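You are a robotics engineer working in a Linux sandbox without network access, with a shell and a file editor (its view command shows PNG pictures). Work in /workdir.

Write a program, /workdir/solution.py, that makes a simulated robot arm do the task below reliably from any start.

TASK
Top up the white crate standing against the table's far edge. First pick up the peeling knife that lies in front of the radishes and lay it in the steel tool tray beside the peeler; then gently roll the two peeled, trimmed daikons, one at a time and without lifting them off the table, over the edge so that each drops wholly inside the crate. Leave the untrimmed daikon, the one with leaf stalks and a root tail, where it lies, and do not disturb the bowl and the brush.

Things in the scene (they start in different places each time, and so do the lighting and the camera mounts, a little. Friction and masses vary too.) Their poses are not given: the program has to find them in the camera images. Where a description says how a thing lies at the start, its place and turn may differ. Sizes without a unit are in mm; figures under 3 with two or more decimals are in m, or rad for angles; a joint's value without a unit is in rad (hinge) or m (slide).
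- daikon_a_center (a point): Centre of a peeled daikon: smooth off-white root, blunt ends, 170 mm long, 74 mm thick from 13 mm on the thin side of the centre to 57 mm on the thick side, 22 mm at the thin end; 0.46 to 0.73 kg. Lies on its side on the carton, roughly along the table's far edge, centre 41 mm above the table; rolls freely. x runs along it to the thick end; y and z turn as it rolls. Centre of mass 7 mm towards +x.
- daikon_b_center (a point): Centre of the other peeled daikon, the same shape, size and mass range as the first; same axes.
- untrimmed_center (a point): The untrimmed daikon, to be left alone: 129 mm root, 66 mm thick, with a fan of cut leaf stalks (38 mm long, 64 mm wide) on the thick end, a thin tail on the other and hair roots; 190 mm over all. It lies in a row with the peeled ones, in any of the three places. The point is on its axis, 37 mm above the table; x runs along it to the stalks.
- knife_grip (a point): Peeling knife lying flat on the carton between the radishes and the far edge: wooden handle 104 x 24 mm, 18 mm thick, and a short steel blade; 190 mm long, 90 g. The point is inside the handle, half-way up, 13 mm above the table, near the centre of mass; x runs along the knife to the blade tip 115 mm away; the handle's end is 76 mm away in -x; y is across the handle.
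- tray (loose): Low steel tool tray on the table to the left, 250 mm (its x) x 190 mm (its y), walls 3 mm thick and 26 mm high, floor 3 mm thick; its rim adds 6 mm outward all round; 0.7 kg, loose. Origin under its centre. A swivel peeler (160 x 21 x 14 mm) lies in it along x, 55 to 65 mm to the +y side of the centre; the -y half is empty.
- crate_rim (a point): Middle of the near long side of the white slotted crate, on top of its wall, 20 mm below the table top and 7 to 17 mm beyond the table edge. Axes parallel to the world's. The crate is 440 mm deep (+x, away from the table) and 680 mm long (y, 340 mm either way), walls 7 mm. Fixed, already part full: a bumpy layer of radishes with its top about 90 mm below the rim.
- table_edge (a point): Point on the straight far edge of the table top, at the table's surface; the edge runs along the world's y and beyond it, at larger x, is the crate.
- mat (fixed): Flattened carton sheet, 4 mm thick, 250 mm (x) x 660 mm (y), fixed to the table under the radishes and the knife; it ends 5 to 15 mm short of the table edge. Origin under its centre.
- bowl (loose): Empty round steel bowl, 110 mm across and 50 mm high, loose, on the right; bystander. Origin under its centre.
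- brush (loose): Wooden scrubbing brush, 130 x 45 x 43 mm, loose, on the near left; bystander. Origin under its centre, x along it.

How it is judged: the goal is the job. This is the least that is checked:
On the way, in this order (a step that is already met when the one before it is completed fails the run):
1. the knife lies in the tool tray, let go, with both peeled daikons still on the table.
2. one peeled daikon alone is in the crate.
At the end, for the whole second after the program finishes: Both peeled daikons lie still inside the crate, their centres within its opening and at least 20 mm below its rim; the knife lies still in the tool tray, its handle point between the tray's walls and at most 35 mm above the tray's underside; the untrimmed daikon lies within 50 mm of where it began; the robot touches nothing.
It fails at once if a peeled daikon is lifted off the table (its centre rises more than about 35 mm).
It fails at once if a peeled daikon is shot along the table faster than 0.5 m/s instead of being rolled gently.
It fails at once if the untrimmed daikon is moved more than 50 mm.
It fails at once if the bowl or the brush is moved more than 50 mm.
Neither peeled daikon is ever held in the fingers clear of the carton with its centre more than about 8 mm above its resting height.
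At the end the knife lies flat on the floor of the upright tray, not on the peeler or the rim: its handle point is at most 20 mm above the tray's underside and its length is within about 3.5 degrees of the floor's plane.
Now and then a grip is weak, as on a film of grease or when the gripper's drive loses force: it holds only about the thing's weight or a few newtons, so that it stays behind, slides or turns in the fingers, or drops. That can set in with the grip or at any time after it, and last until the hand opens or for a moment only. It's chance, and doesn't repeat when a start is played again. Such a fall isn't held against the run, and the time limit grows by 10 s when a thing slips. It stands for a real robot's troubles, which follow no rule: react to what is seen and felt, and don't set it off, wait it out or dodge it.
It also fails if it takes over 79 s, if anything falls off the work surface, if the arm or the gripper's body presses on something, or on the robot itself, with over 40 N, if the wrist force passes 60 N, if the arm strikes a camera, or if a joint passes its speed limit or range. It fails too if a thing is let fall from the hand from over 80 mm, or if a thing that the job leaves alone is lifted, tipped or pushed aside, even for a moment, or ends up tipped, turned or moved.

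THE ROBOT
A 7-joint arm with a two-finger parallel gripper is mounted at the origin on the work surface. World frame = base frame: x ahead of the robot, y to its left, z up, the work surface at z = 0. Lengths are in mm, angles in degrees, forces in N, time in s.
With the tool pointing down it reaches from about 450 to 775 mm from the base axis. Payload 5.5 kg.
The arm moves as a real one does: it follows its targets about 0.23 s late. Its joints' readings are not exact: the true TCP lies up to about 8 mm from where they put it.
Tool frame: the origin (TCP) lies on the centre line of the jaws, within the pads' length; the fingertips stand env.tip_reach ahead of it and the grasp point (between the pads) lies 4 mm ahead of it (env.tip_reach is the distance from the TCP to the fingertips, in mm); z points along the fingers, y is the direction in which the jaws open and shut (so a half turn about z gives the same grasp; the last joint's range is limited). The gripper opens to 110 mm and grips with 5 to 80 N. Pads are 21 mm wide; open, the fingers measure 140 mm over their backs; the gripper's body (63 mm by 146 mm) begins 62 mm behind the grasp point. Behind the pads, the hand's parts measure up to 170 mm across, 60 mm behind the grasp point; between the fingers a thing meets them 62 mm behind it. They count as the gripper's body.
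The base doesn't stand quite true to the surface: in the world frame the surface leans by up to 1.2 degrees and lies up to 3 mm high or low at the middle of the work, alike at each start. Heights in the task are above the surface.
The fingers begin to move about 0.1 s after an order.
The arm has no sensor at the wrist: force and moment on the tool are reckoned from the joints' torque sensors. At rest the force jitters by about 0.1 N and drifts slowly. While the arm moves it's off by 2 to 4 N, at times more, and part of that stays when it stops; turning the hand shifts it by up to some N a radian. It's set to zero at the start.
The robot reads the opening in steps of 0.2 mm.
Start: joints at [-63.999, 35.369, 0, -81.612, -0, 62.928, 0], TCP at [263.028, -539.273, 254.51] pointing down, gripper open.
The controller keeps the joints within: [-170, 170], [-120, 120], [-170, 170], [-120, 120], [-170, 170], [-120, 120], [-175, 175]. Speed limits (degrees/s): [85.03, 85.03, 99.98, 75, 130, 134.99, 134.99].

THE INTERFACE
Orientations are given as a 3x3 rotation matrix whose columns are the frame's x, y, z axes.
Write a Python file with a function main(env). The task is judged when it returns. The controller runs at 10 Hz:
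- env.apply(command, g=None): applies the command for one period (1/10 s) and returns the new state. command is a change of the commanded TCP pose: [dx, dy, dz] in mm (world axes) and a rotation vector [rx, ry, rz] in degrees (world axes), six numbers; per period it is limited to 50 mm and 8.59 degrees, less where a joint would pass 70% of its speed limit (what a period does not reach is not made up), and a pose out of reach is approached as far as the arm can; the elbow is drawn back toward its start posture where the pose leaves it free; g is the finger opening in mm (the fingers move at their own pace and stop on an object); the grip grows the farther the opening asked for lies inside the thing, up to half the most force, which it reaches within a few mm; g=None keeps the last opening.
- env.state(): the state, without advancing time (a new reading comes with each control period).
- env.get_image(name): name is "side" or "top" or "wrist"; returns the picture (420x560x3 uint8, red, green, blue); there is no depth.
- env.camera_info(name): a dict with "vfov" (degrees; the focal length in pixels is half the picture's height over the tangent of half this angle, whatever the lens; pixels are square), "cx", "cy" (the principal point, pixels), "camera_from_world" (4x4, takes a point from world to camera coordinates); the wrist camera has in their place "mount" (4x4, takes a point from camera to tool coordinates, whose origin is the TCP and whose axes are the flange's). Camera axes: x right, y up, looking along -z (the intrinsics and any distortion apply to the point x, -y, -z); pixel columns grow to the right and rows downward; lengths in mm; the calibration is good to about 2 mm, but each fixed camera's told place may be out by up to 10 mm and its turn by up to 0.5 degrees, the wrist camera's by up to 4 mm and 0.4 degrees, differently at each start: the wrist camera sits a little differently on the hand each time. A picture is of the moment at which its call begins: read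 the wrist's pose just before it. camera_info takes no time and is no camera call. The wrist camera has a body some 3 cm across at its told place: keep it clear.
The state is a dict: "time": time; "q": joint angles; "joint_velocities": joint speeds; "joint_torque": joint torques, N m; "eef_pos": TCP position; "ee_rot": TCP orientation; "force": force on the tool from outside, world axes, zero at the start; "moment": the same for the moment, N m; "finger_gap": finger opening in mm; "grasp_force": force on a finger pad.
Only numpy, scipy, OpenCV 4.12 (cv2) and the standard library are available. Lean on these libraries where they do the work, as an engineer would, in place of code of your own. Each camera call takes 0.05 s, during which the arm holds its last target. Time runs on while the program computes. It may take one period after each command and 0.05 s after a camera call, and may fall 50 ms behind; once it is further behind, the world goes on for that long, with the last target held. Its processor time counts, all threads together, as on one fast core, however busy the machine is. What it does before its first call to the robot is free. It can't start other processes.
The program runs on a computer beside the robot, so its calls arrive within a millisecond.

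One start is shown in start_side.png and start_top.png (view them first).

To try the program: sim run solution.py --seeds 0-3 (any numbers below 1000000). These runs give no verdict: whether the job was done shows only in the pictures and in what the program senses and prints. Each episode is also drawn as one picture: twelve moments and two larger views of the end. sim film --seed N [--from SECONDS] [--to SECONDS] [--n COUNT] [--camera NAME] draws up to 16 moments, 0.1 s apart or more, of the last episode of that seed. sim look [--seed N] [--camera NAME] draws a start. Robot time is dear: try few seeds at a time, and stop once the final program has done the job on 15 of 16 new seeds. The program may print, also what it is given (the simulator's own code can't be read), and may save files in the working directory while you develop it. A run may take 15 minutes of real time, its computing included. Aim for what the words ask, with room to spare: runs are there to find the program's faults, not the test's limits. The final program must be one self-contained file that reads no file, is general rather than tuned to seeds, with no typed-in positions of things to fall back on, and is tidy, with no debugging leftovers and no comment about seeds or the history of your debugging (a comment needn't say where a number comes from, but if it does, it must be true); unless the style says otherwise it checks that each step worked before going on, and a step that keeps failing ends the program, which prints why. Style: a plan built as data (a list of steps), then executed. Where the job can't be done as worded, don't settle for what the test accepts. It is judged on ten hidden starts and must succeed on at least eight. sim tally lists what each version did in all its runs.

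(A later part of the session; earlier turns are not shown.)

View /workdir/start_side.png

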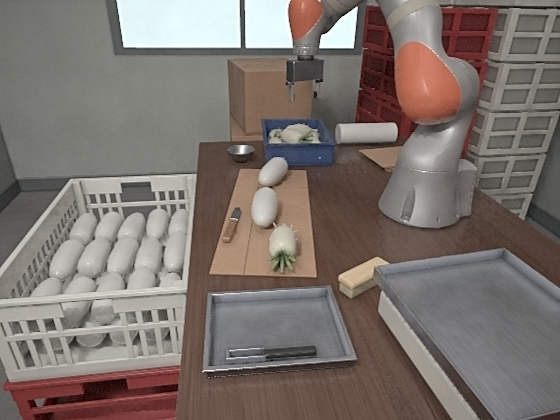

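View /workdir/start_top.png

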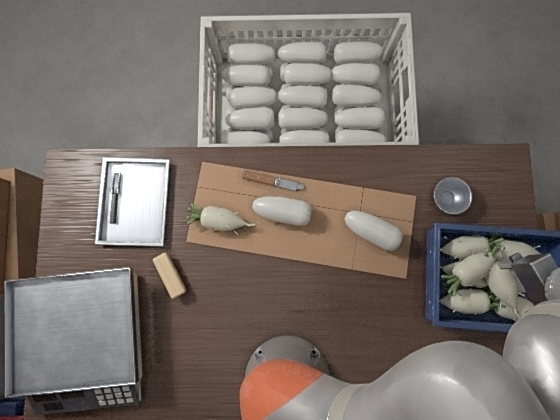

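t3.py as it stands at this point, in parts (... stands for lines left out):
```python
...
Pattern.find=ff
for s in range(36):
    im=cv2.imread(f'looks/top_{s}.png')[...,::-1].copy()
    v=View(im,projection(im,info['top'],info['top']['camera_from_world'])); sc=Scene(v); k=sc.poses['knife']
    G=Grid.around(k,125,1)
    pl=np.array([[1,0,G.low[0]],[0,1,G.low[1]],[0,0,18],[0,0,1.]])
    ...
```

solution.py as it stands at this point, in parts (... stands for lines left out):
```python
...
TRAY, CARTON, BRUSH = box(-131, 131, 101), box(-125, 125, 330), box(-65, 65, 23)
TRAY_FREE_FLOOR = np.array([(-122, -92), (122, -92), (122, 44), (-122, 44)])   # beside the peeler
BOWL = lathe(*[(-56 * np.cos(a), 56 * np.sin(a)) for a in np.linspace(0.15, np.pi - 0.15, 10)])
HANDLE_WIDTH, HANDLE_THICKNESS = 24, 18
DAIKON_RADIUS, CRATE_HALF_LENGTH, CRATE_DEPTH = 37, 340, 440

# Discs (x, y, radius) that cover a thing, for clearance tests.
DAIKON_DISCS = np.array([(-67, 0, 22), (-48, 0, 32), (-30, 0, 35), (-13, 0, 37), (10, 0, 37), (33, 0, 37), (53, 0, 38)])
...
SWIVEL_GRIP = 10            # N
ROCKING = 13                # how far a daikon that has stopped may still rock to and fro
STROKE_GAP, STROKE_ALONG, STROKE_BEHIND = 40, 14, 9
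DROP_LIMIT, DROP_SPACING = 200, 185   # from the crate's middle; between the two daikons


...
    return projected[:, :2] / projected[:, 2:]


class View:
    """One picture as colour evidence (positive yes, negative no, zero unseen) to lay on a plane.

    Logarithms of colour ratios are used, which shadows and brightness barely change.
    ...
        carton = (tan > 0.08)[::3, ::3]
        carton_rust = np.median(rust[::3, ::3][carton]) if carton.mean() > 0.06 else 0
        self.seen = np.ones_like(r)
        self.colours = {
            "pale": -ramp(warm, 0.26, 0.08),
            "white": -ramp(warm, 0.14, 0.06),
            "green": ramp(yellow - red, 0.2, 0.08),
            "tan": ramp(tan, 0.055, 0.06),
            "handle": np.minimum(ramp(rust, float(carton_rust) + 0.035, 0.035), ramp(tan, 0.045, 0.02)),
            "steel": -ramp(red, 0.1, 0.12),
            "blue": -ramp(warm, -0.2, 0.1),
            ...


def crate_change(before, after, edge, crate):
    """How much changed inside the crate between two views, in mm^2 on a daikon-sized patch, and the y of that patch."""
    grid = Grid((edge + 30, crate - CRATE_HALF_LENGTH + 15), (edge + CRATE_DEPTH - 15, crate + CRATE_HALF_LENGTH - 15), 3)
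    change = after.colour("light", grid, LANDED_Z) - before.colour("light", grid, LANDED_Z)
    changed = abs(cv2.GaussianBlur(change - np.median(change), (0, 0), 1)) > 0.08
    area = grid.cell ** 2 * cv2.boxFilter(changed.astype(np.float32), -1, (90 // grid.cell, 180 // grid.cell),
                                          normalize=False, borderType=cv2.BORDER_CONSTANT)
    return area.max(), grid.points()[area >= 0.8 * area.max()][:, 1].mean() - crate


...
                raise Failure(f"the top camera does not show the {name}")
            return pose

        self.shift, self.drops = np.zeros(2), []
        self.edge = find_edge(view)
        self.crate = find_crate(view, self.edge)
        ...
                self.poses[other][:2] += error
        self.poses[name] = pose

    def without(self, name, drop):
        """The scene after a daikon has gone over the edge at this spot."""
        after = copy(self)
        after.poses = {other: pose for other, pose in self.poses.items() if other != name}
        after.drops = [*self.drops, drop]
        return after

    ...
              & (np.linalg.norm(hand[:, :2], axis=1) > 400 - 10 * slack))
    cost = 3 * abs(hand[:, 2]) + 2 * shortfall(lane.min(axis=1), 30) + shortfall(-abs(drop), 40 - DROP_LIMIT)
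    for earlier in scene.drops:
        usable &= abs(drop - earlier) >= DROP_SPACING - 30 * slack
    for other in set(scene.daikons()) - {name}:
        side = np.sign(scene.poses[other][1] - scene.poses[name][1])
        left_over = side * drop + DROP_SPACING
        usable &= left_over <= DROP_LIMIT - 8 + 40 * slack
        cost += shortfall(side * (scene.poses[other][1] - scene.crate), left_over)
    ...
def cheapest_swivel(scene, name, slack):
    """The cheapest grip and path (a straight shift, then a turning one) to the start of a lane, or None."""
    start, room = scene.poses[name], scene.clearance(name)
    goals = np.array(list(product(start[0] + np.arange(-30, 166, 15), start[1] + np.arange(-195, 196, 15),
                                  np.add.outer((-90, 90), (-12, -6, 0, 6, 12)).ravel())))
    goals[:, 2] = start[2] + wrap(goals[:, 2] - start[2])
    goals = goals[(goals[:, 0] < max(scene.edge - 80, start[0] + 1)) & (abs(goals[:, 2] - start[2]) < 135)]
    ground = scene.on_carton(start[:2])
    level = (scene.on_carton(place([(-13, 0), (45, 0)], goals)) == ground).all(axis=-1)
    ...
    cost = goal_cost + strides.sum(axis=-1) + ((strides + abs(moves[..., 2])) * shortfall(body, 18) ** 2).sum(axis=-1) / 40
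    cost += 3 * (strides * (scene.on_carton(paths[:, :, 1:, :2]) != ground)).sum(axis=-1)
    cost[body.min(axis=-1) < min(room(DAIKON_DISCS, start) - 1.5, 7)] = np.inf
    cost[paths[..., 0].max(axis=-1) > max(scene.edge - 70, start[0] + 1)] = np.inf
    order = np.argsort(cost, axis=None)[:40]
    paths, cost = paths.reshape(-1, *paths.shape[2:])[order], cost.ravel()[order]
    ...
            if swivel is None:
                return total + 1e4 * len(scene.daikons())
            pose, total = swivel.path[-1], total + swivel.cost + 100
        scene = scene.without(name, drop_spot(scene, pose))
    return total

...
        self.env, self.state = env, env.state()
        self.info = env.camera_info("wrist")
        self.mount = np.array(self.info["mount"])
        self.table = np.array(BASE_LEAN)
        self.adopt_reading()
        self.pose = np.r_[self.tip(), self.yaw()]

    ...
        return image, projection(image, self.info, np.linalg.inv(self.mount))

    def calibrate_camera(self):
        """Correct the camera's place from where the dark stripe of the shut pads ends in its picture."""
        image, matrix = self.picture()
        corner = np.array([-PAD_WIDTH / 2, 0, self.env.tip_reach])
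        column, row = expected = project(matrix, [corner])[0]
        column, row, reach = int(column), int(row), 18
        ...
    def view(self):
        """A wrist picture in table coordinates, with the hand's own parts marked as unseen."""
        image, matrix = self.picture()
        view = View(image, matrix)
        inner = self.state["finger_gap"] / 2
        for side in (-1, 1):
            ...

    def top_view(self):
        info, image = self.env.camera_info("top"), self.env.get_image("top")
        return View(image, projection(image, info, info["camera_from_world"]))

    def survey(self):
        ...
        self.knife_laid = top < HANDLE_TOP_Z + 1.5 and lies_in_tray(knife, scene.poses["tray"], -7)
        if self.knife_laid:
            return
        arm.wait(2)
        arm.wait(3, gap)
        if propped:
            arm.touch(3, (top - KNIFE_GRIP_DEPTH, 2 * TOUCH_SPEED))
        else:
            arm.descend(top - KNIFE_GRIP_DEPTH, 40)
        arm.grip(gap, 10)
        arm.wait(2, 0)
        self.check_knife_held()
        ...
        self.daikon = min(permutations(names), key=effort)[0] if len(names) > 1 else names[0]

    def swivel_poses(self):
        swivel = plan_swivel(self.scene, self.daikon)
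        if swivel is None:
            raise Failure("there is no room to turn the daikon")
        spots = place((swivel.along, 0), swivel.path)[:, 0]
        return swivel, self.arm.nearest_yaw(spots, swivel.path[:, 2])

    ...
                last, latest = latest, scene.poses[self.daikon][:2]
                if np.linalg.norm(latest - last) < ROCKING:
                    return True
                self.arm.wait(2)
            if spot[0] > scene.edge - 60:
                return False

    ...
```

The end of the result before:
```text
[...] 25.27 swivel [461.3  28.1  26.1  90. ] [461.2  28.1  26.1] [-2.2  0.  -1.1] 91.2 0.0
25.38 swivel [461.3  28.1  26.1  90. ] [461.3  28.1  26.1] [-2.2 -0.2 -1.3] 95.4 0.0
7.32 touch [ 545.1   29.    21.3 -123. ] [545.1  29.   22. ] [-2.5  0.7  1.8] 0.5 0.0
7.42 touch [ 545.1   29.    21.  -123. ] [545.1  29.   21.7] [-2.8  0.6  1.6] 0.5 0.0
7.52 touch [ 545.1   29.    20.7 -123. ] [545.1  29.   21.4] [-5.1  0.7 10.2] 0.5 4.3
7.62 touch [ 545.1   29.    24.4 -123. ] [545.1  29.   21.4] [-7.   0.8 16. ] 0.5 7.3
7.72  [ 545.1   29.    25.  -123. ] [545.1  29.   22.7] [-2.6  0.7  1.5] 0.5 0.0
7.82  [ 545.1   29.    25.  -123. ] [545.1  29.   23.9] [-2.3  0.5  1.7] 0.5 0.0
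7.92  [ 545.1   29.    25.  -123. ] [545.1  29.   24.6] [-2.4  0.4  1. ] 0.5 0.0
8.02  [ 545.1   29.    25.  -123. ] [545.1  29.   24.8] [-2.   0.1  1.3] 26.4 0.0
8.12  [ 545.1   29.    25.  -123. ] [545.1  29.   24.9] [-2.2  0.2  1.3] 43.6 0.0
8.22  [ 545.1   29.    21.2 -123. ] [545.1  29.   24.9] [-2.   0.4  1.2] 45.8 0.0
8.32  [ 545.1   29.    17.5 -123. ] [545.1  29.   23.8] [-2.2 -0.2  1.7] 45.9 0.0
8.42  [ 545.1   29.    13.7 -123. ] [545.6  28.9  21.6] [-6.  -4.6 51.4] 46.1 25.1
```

View /workdir/m.png

```bash
cd /workdir; cat > t5.py <<'E'
from solution import *
import pickle,glob
out=[]
for f in sorted(glob.glob('data/run_*.pkl')):
  LOG,PICS=pickle.load(open(f,'rb'))
  for t,kind,im,M,r,sc,z in PICS:
    if t<1.2 or kind[0]!='K' or r is None: continue
    v=View(im,M); v.seen[340:]=0
    r2=KNIFE_LOOK.find(v,Grid.around(r,32,4),r[2]+np.arange(-16,17,8))
    G=Grid.around(r,125,1); pl=np.array([[1,0,G.low[0]],[0,1,G.low[1]],[0,0,18],[0,0,1.]])
    o=cv2.warpPerspective(im,M@pl,G.size,flags=cv2.WARP_INVERSE_MAP|1)
    row=[o[...,::-1].copy()]+[cv2.applyColorMap(np.uint8((v.colour(c,G,18)+1)*127),cv2.COLORMAP_TURBO) for c in('handle',)]
    for q in row:
        for ol in (HANDLE,BLADE): cv2.polylines(q,[np.int32(place(ol,r2)-G.low+.5)],True,(255,255,255))
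    cv2.putText(row[0],f[9:14],(5,20),0,.6,(0,255,255),2)
    out.append(np.hstack(row))
while len(out)%4: out.append(out[0]*0)
cv2.imwrite('m0.png',np.vstack([np.hstack(out[k:k+4]) for k in range(0,len(out),4)]))
E
python3 t5.py
```

View /workdir/m0.png

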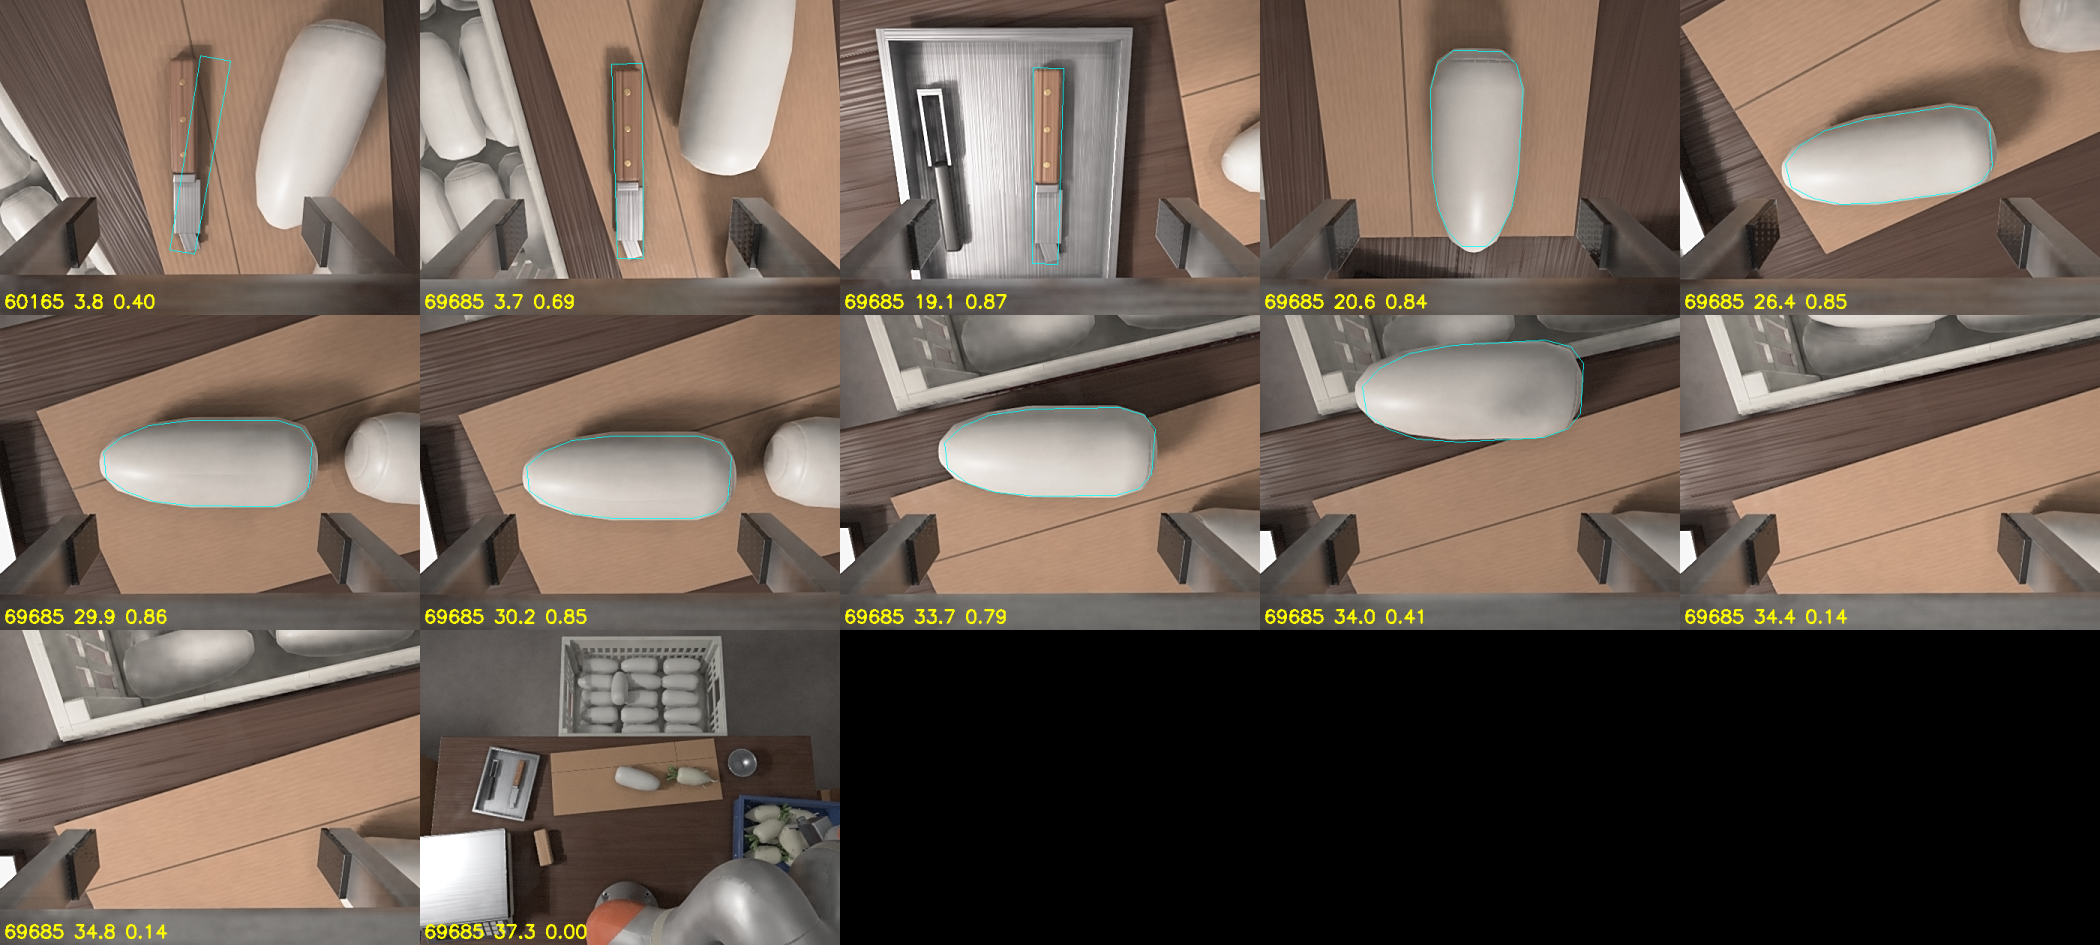

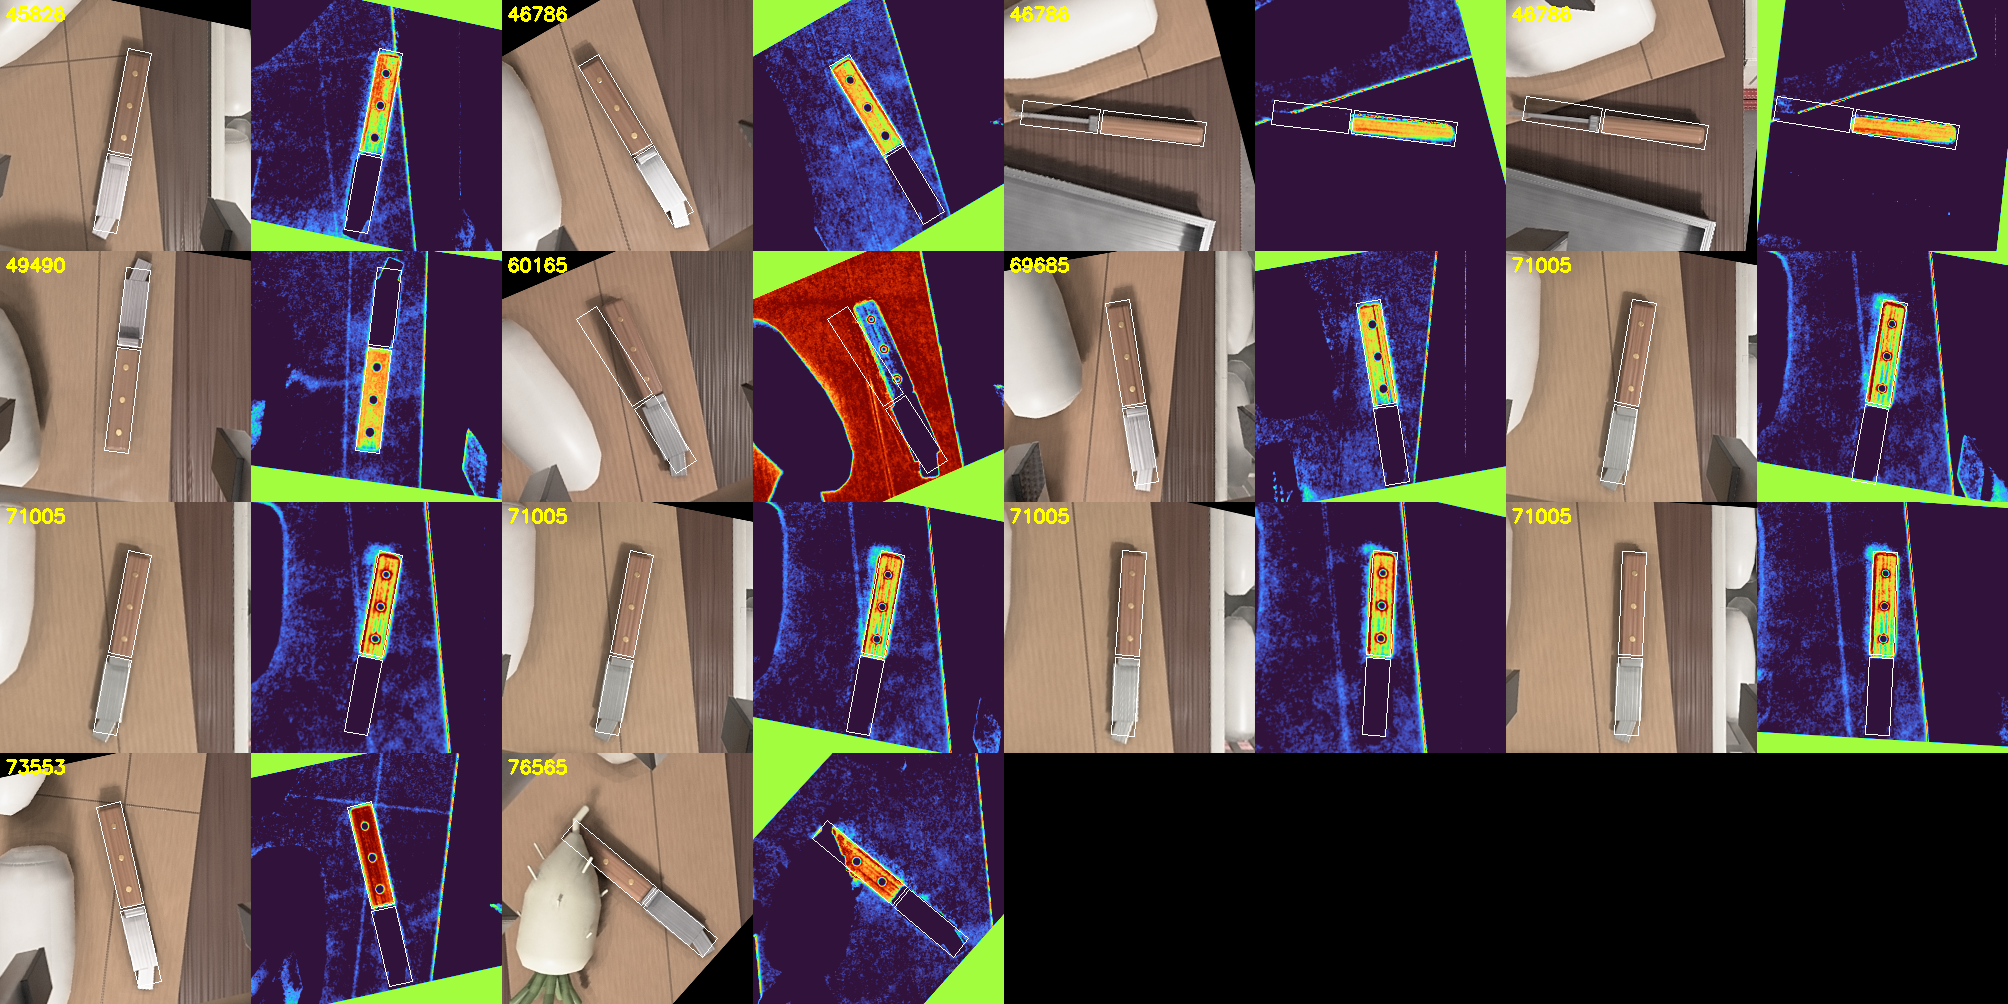

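```bash
cd /workdir; python3 - <<'E'
exec(open('ed.py').read())
rep('''class View:''','''def log_colours(image):
    """Logarithms of green and of two colour ratios; shadows and brightness barely change the ratios."""
    r, g, b = cv2.split(cv2.log(cv2.GaussianBlur(image.astype(np.float32), (0, 0), 0.7) + 4))
    return g, r - g, g - b


def measure_tint(image):
    """A camera's cast from green to magenta, from the hue of the carton: the yellower of the two browns in sight."""
    _, red, yellow = log_colours(image)
    brown = (red + yellow > 0.28) & (red + yellow < 0.7)
    red, yellow = red[brown], yellow[brown]
    tan = np.clip(600 * (yellow - red / 2 + 0.15), 0, 255).astype(np.uint8)
    carton = tan > cv2.threshold(tan, 0, 255, cv2.THRESH_OTSU)[0]
    return float(np.median((red - CARTON_HUE * yellow)[carton])) / (1 + CARTON_HUE)


class View:''')
between('''    """One picture as colour evidence''','''        self.colours = {''','''    """One picture as colour evidence (positive yes, negative no, zero unseen) to lay on a plane."""

    def __init__(self, image, matrix, tint):
        self.matrix = matrix
        g, red, yellow = log_colours(image)
        red, yellow = red - tint, yellow + tint
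        warm, tan, rust = red + yellow, yellow - red / 2, red - CARTON_HUE * yellow
        self.seen = np.ones_like(g)
''')
rep("ramp(rust, float(carton_rust) + 0.035, 0.035)","ramp(rust, 0.035, 0.035)")
rep("HANDLE_WIDTH, HANDLE_THICKNESS = 24, 18\n","HANDLE_WIDTH, HANDLE_THICKNESS = 24, 18\nCARTON_HUE = 0.85           # log(red / green) over log(green / blue), in light and shade alike\n")
rep("view = View(image, matrix)","view = View(image, matrix, self.tint)")
rep("        self.table = np.array(BASE_LEAN)\n","        self.tint = 0.0\n        self.table = np.array(BASE_LEAN)\n")
rep('''"""Correct the camera's place from where the dark stripe of the shut pads ends in its picture."""
        image, matrix = self.picture()
''','''"""Over the carton, measure the camera's tint, and its place from where the dark stripe of the shut pads ends."""
        image, matrix = self.picture()
        self.tint = measure_tint(image)
''')
rep('''projection(image, info, info["camera_from_world"]))''','''projection(image, info, info["camera_from_world"]), measure_tint(image))''')
between("        if propped:\n            arm.touch(3","        arm.grip(gap, 10)",'''        stopped = arm.touch(3, (top - 3.5, 6), (top - KNIFE_GRIP_DEPTH, 6 if propped else 30))
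        if stopped is not None and stopped > top - 5:
            arm.wait(2)
            arm.move(arm.at_height(CLEAR_Z), gap=gap)
            raise Failure("a finger did not pass the handle")
''')
rep('''            arm.wait(2)
            arm.move(arm.at_height(CLEAR_Z), gap=gap)
''','')
# landing place
rep('''on a daikon-sized patch, and the y of that patch."""''','''on a daikon-sized patch, and where that is.

    The place is measured from the table's edge and from the crate's middle.
    """''')
rep("grid.points()[area >= 0.8 * area.max()][:, 1].mean() - crate","grid.points()[area >= 0.8 * area.max()].mean(axis=0) - (edge, crate)")
rep('''    def without(self, name, drop):
        """The scene after a daikon has gone over the edge at this spot."""''','''    def without(self, name, landing):
        """The scene after a daikon has landed here, measured from the edge and from the crate's middle."""''')
rep("after.drops = [*self.drops, drop]","after.drops = self.drops + [landing[1]] * int(landing[0] < DROP_ZONE)")
rep("scene.without(name, drop_spot(scene, pose))","scene.without(name, (0, drop_spot(scene, pose)))")
rep("DROP_LIMIT, DROP_SPACING = 200, 185   # from the crate's middle; between the two daikons",
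'''DROP_LIMIT = 195            # from the crate's middle
DROP_SPACING = 185          # along the edge, from a daikon that lies within DROP_ZONE of the edge
DROP_ZONE = 210''')
rep("self.shift, self.drops = np.zeros(2), []","self.shift, self.drops, self.spacing = np.zeros(2), [], DROP_SPACING")
rep("DROP_SPACING - 30 * slack","scene.spacing - 30 * slack")
rep("side * drop + DROP_SPACING","side * drop + scene.spacing")
rep('''        swivel = plan_swivel(self.scene, self.daikon)
        if swivel is None:
            raise Failure("there is no room to turn the daikon")
''','''        """A swivel and the hand's yaws along it. Where nothing else will do, the daikons may drop closer together."""
        while (swivel := plan_swivel(self.scene, self.daikon)) is None:
            if self.scene.spacing <= 0:
                raise Failure("there is no room to turn the daikon")
            self.scene.spacing -= 35
''')
rep("max(scene.edge - 80, start[0] + 1)","max(scene.edge - 70, start[0] + 1)")
rep("cost[paths[..., 0].max(axis=-1) > max(scene.edge - 70","cost[paths[..., 0].max(axis=-1) > max(scene.edge - 65")
rep("np.arange(-195, 196, 15)","np.arange(-240, 241, 15)")
rep("np.arange(-30, 166, 15)","np.arange(-30, 196, 15)")
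save()
h=open('hooks.txt').read()
h=h.replace("def vi(self,image,matrix): ov(self,image,matrix); self.image=image","def vi(self,image,matrix,tint): ov(self,image,matrix,tint); self.image=image").replace("np.round(r))","round(r[0]),r[1])")
open('hooks.txt','w').write(h)
for f in('t2.py','t3.py'):
    t=open(f).read().replace("info['top']['camera_from_world']))","info['top']['camera_from_world']),measure_tint(im))"); open(f,'w').write(t)
t=open('t5.py').read().replace("View(im,M)","View(im,M,measure_tint(im)); print(f,round(measure_tint(im),3),end=' ')"); open('t5.py','w').write(t)
E
python3 t5.py; cp m0.png k.png; for s in $(seq 36 71); do p=$(sim look --seed $s --camera top | cut -d' ' -f2); cp $p looks/top_$s.png; done; python3 t2.py 0 36 | grep -c -e NONE -e 'not show';  python3 t2.py 36 72; python3 -c "
import cv2,numpy as np
cv2.imwrite('m.png',cv2.resize(np.hstack([cv2.imread('m0.png'),cv2.imread('m1.png')]),None,fx=.7,fy=.7,interpolation=cv2.INTER_AREA))"
```

View /workdir/k.png

View /workdir/m.png

```text
data/run_45826.pkl 0.018 data/run_46786.pkl 0.027 data/run_46786.pkl 0.027 data/run_46786.pkl 0.027 data/run_49490.pkl 0.019 data/run_60165.pkl 0.037 data/run_69685.pkl 0.033 data/run_71005.pkl 0.007 data/run_71005.pkl 0.007 data/run_71005.pkl 0.007 data/run_71005.pkl 0.007 data/run_71005.pkl 0.007 data/run_73553.pkl 0.017 data/run_76565.pkl 0.021 0
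36 1.09s edge 692.0 crate -17.0 knife 0 46 [0. 0.] | c159 s14 g96 d[30. 96.] r1 0.11s drop 186 | c37 s14 g96 d[0. 0.] r37 0.14s drop -142 [0.7, 0.79, 0.82, 0.76, 0.65, 0.51, 0.59, 0.85]
37 1.10s edge 684.0 crate -53.0 knife 0 46 [0. 0.] | direct drop 197 | c92 s14 g96 d[0. 0.] r8 0.07s drop -177 [0.43, 0.78, 0.86, 0.85, 0.49, 0.98, 0.44, 0.79]
38 1.11s edge 702.0 crate -41.0 knife 0 46 [0. 0.] | c79 s14 g96 d[0. 0.] r43 0.14s drop -11 | c87 s14 g96 d[0. 0.] r45 0.09s drop 179 [0.62, 0.76, 0.83, 0.8, 0.73, 0.57, 0.56, 0.64]
39 1.11s edge 690.0 crate -21.0 knife 0 46 [0. 0.] | direct drop 48 | c29 s14 g96 d[0. 0.] r-11 0.09s drop -148 [0.7, 0.8, 0.89, 0.88, 0.78, 1.05, 0.51, 0.84]
40 1.13s edge 676.0 crate -52.0 knife 0 46 [0. 0.] | c168 s14 g96 d[30. 14.] r-6 0.11s drop 190 | c38 s14 g96 d[0. 0.] r-13 0.15s drop -142 [0.56, 0.79, 0.87, 0.87, 0.75, 0.94, 0.53, 0.78]
41 1.16s edge 706.0 crate -53.0 knife 0 46 [0. 0.] | c249 s14 g96 d[ 0. 30.] r77 0.08s drop 210 | c59 s14 g96 d[0. 0.] r23 0.07s drop 15 [0.49, 0.74, 0.83, 0.82, 0.62, 0.62, 0.45, 0.63]
42 1.14s edge 694.0 crate -11.0 knife 0 46 [0. 0.] | c130 s14 g96 d[ 0. 15.] r-29 0.11s drop 184 | direct drop -117 [0.65, 0.76, 0.84, 0.77, 0.48, 0.43, 0.48, 0.58]
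43 1.12s edge 696.0 crate -53.0 knife 0 46 [0. 0.] | c190 s14 g96 d[ 70. 114.] r6 0.05s drop 153 | direct drop -150 [0.58, 0.75, 0.8, 0.8, 0.68, 0.6, 0.51, 0.71]
44 1.12s edge 686.0 crate -34.0 knife 0 46 [0. 0.] | c11 s14 g96 d[0. 0.] r11 0.13s drop 26 | c84 s14 g96 d[0. 0.] r67 0.08s drop -172 [0.51, 0.79, 0.87, 0.85, 0.54, 0.93, 0.4, 0.84]
45 1.09s edge 696.0 crate -32.0 knife 0 46 [0. 0.] | c152 s14 g96 d[ 30. 111.] r-11 0.07s drop 2 | c153 s14 g96 d[ 0. 60.] r-54 0.06s drop 194 [0.63, 0.73, 0.85, 0.84, 0.7, 0.88, 0.56, 0.7]
46 1.09s edge 712.0 crate -19.0 knife 0 46 [0. 0.] | c58 s14 g96 d[0. 0.] r-12 0.12s drop 183 | c160 s14 g96 d[ 0. 21.] r-63 0.17s drop -194 [0.65, 0.76, 0.83, 0.79, 0.55, 0.67, 0.55, 0.53]
47 1.12s edge 712.0 crate -43.0 knife 0 46 [0. 0.] | c210 s14 g96 d[70. 54.] r-2 0.04s drop 194 | c68 s14 g96 d[0. 0.] r28 0.09s drop -181 [0.54, 0.75, 0.85, 0.84, 0.67, 0.91, 0.51, 0.77]
48 1.09s edge 698.0 crate -32.0 knife 0 46 [0. 0.] | c121 s14 g96 d[ 0. 15.] r27 0.14s drop 195 | c91 s14 g96 d[0. 0.] r-83 0.17s drop -163 [0.7, 0.77, 0.85, 0.84, 0.73, 0.76, 0.54, 0.69]
49 1.13s edge 686.0 crate -56.0 knife 0 46 [0. 0.] | c233 s42 g88 d[ 0. 34.] r-46 0.06s drop 182 | c116 s14 g96 d[ 0. 15.] r-36 0.06s drop 12 [0.53, 0.72, 0.78, 0.72, 0.6, 0.64, 0.58, 0.72]
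50 1.13s edge 698.0 crate -51.0 knife 0 46 [0. 0.] | c34 s14 g96 d[0. 0.] r-34 0.18s drop 90 | c74 s14 g96 d[0. 0.] r-74 0.13s drop -132 [0.61, 0.76, 0.83, 0.81, 0.71, 0.75, 0.51, 0.72]
51 1.13s edge 678.0 crate -63.0 knife 0 46 [0. 0.] | direct drop 116 | c38 s14 g96 d[0. 0.] r38 0.15s drop -124 [0.67, 0.79, 0.88, 0.88, 0.72, 0.86, 0.55, 0.84]
52 1.17s edge 678.0 crate 14.0 knife 0 46 [0. 0.] | c181 s14 g96 d[ 0. 87.] r-17 0.09s drop 188 | c238 s14 g96 d[ 70. 142.] r3 0.10s drop 1 [0.6, 0.74, 0.88, 0.87, 0.53, 0.69, 0.49, 0.78]
53 1.16s edge 710.0 crate 14.0 knife 0 46 [0. 0.] | c102 s14 g96 d[0. 0.] r19 0.09s drop 187 | direct drop -14 [0.7, 0.73, 0.86, 0.8, 0.73, 0.56, 0.56, 0.7]
54 1.19s edge 702.0 crate -54.0 knife 0 46 [ 8. -6.] | c331 s14 g96 d[120. 159.] r10 0.04s drop -7 | c133 s14 g96 d[ 0. 62.] r1 0.05s drop 190 [0.39, 0.71, 0.85, 0.83, 0.57, 0.65, 0.39, 0.76]
55 1.16s edge 702.0 crate -66.0 knife 0 46 [0. 0.] | c111 s14 g96 d[30. 73.] r7 0.04s drop -1 | c85 s14 g96 d[ 0. 30.] r1 0.05s drop 191 [0.52, 0.76, 0.86, 0.86, 0.65, 0.7, 0.56, 0.67]
56 1.21s edge 700.0 crate 11.0 knife 0 46 [0. 0.] | c104 s14 g96 d[ 0. 15.] r53 0.14s drop 3 | c110 s14 g96 d[0. 0.] r-34 0.08s drop -195 [0.73, 0.82, 0.88, 0.87, 0.71, 0.82, 0.5, 0.78]
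57 1.18s edge 692.0 crate -75.0 knife 0 46 [0. 0.] | c260 s14 g96 d[70. 80.] r51 0.13s drop 168 | direct drop -144 [0.68, 0.82, 0.85, 0.84, 0.7, 0.68, 0.57, 0.7]
58 1.34s edge 662.0 crate -76.0 knife 0 46 [9. 5.] | c31 s14 g96 d[ 0. 15.] r-3 0.11s drop 28 | c101 s14 g96 d[ 0. 15.] r-63 0.14s drop -160 [0.46, 0.79, 0.83, 0.83, 0.43, 0.53, 0.46, 0.66]
59 1.35s edge 688.0 crate 8.0 knife 0 46 [0. 0.] | c82 s14 g96 d[ 0. 15.] r-16 0.12s drop 188 | c88 s14 g96 d[ 0. 15.] r16 0.15s drop -176 [0.65, 0.77, 0.83, 0.82, 0.72, 0.51, 0.54, 0.73]
60 1.24s edge 684.0 crate -63.0 knife 0 46 [0. 0.] | c98 s14 g96 d[ 0. 45.] r0 0.04s drop 193 | c196 s14 g96 d[ 0. 67.] r-108 0.06s drop 6 [0.61, 0.74, 0.81, 0.75, 0.59, 0.35, 0.65, 0.76]
61 1.18s edge 680.0 crate -2.0 knife 0 46 [0. 0.] | c269 s14 g96 d[  0. 138.] r-91 0.12s drop 194 | direct drop -185 [0.63, 0.78, 0.88, 0.86, 0.74, 0.88, 0.55, 0.71]
62 1.15s edge 692.0 crate 2.0 knife 0 46 [0. 0.] | direct drop 160 | c57 s14 g96 d[ 0. 15.] r8 0.05s drop -39 [0.44, 0.73, 0.88, 0.87, 0.59, 1.06, 0.37, 0.85]
63 1.16s edge 700.0 crate 11.0 knife 0 46 [0. 0.] | c191 s14 g96 d[30. 82.] r-1 0.10s drop 191 | direct drop -166 [0.64, 0.83, 0.84, 0.82, 0.66, 0.62, 0.49, 0.74]
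64 1.14s edge 694.0 crate 1.0 knife 0 46 [0. 0.] | c69 s14 g96 d[ 0. 15.] r18 0.12s drop -9 | c62 s14 g96 d[0. 0.] r-15 0.07s drop 184 [0.69, 0.75, 0.83, 0.81, 0.71, 0.66, 0.53, 0.56]
65 1.19s edge 702.0 crate -71.0 knife 0 46 [0. 0.] | c65 s14 g96 d[30. 17.] r-16 0.15s drop 59 | c26 s14 g96 d[0. 0.] r12 0.10s drop -169 [0.68, 0.78, 0.82, 0.77, 0.67, 0.91, 0.42, 0.79]
66 1.17s edge 694.0 crate -43.0 knife 0 46 [0. 0.] | c88 s14 g96 d[30. 15.] r-6 0.15s drop 15 | direct drop -181 [0.73, 0.79, 0.82, 0.74, 0.66, 0.61, 0.63, 0.65]
67 1.10s edge 680.0 crate -34.0 knife 0 46 [0. 0.] | c66 s14 g96 d[ 0. 15.] r-17 0.06s drop 10 | c70 s14 g96 d[ 0. 45.] r3 0.06s drop -177 [0.57, 0.8, 0.85, 0.85, 0.65, 0.87, 0.55, 0.79]
68 1.10s edge 682.0 crate -36.0 knife 0 46 [0. 0.] | c117 s14 g96 d[0. 0.] r56 0.06s drop 190 | c150 s14 g96 d[30. 17.] r-66 0.07s drop -153 [0.44, 0.79, 0.86, 0.81, 0.54, 0.61, 0.45, 0.73]
69 1.10s edge 694.0 crate -27.0 knife 0 46 [0. 0.] | c116 s14 g96 d[  0. 106.] r-10 0.06s drop -1 | c133 s14 g96 d[ 0. 47.] r10 0.04s drop 194 [0.53, 0.79, 0.82, 0.74, 0.54, 0.83, 0.4, 0.8]
70 1.09s edge 700.0 crate -42.0 knife 0 46 [0. 0.] | c43 s14 g96 d[0. 0.] r19 0.14s drop 71 | direct drop -122 [0.66, 0.77, 0.83, 0.81, 0.63, 0.56, 0.66, 0.6]
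71 1.09s edge 696.0 crate -67.0 knife 0 46 [0. 0.] | c63 s14 g96 d[ 0. 15.] r-12 0.04s drop -1 | c108 s14 g96 d[ 0. 60.] r-15 0.04s drop 188 [0.49, 0.78, 0.7, 0.65, 0.46, 0.32, 0.57, 0.72]
```

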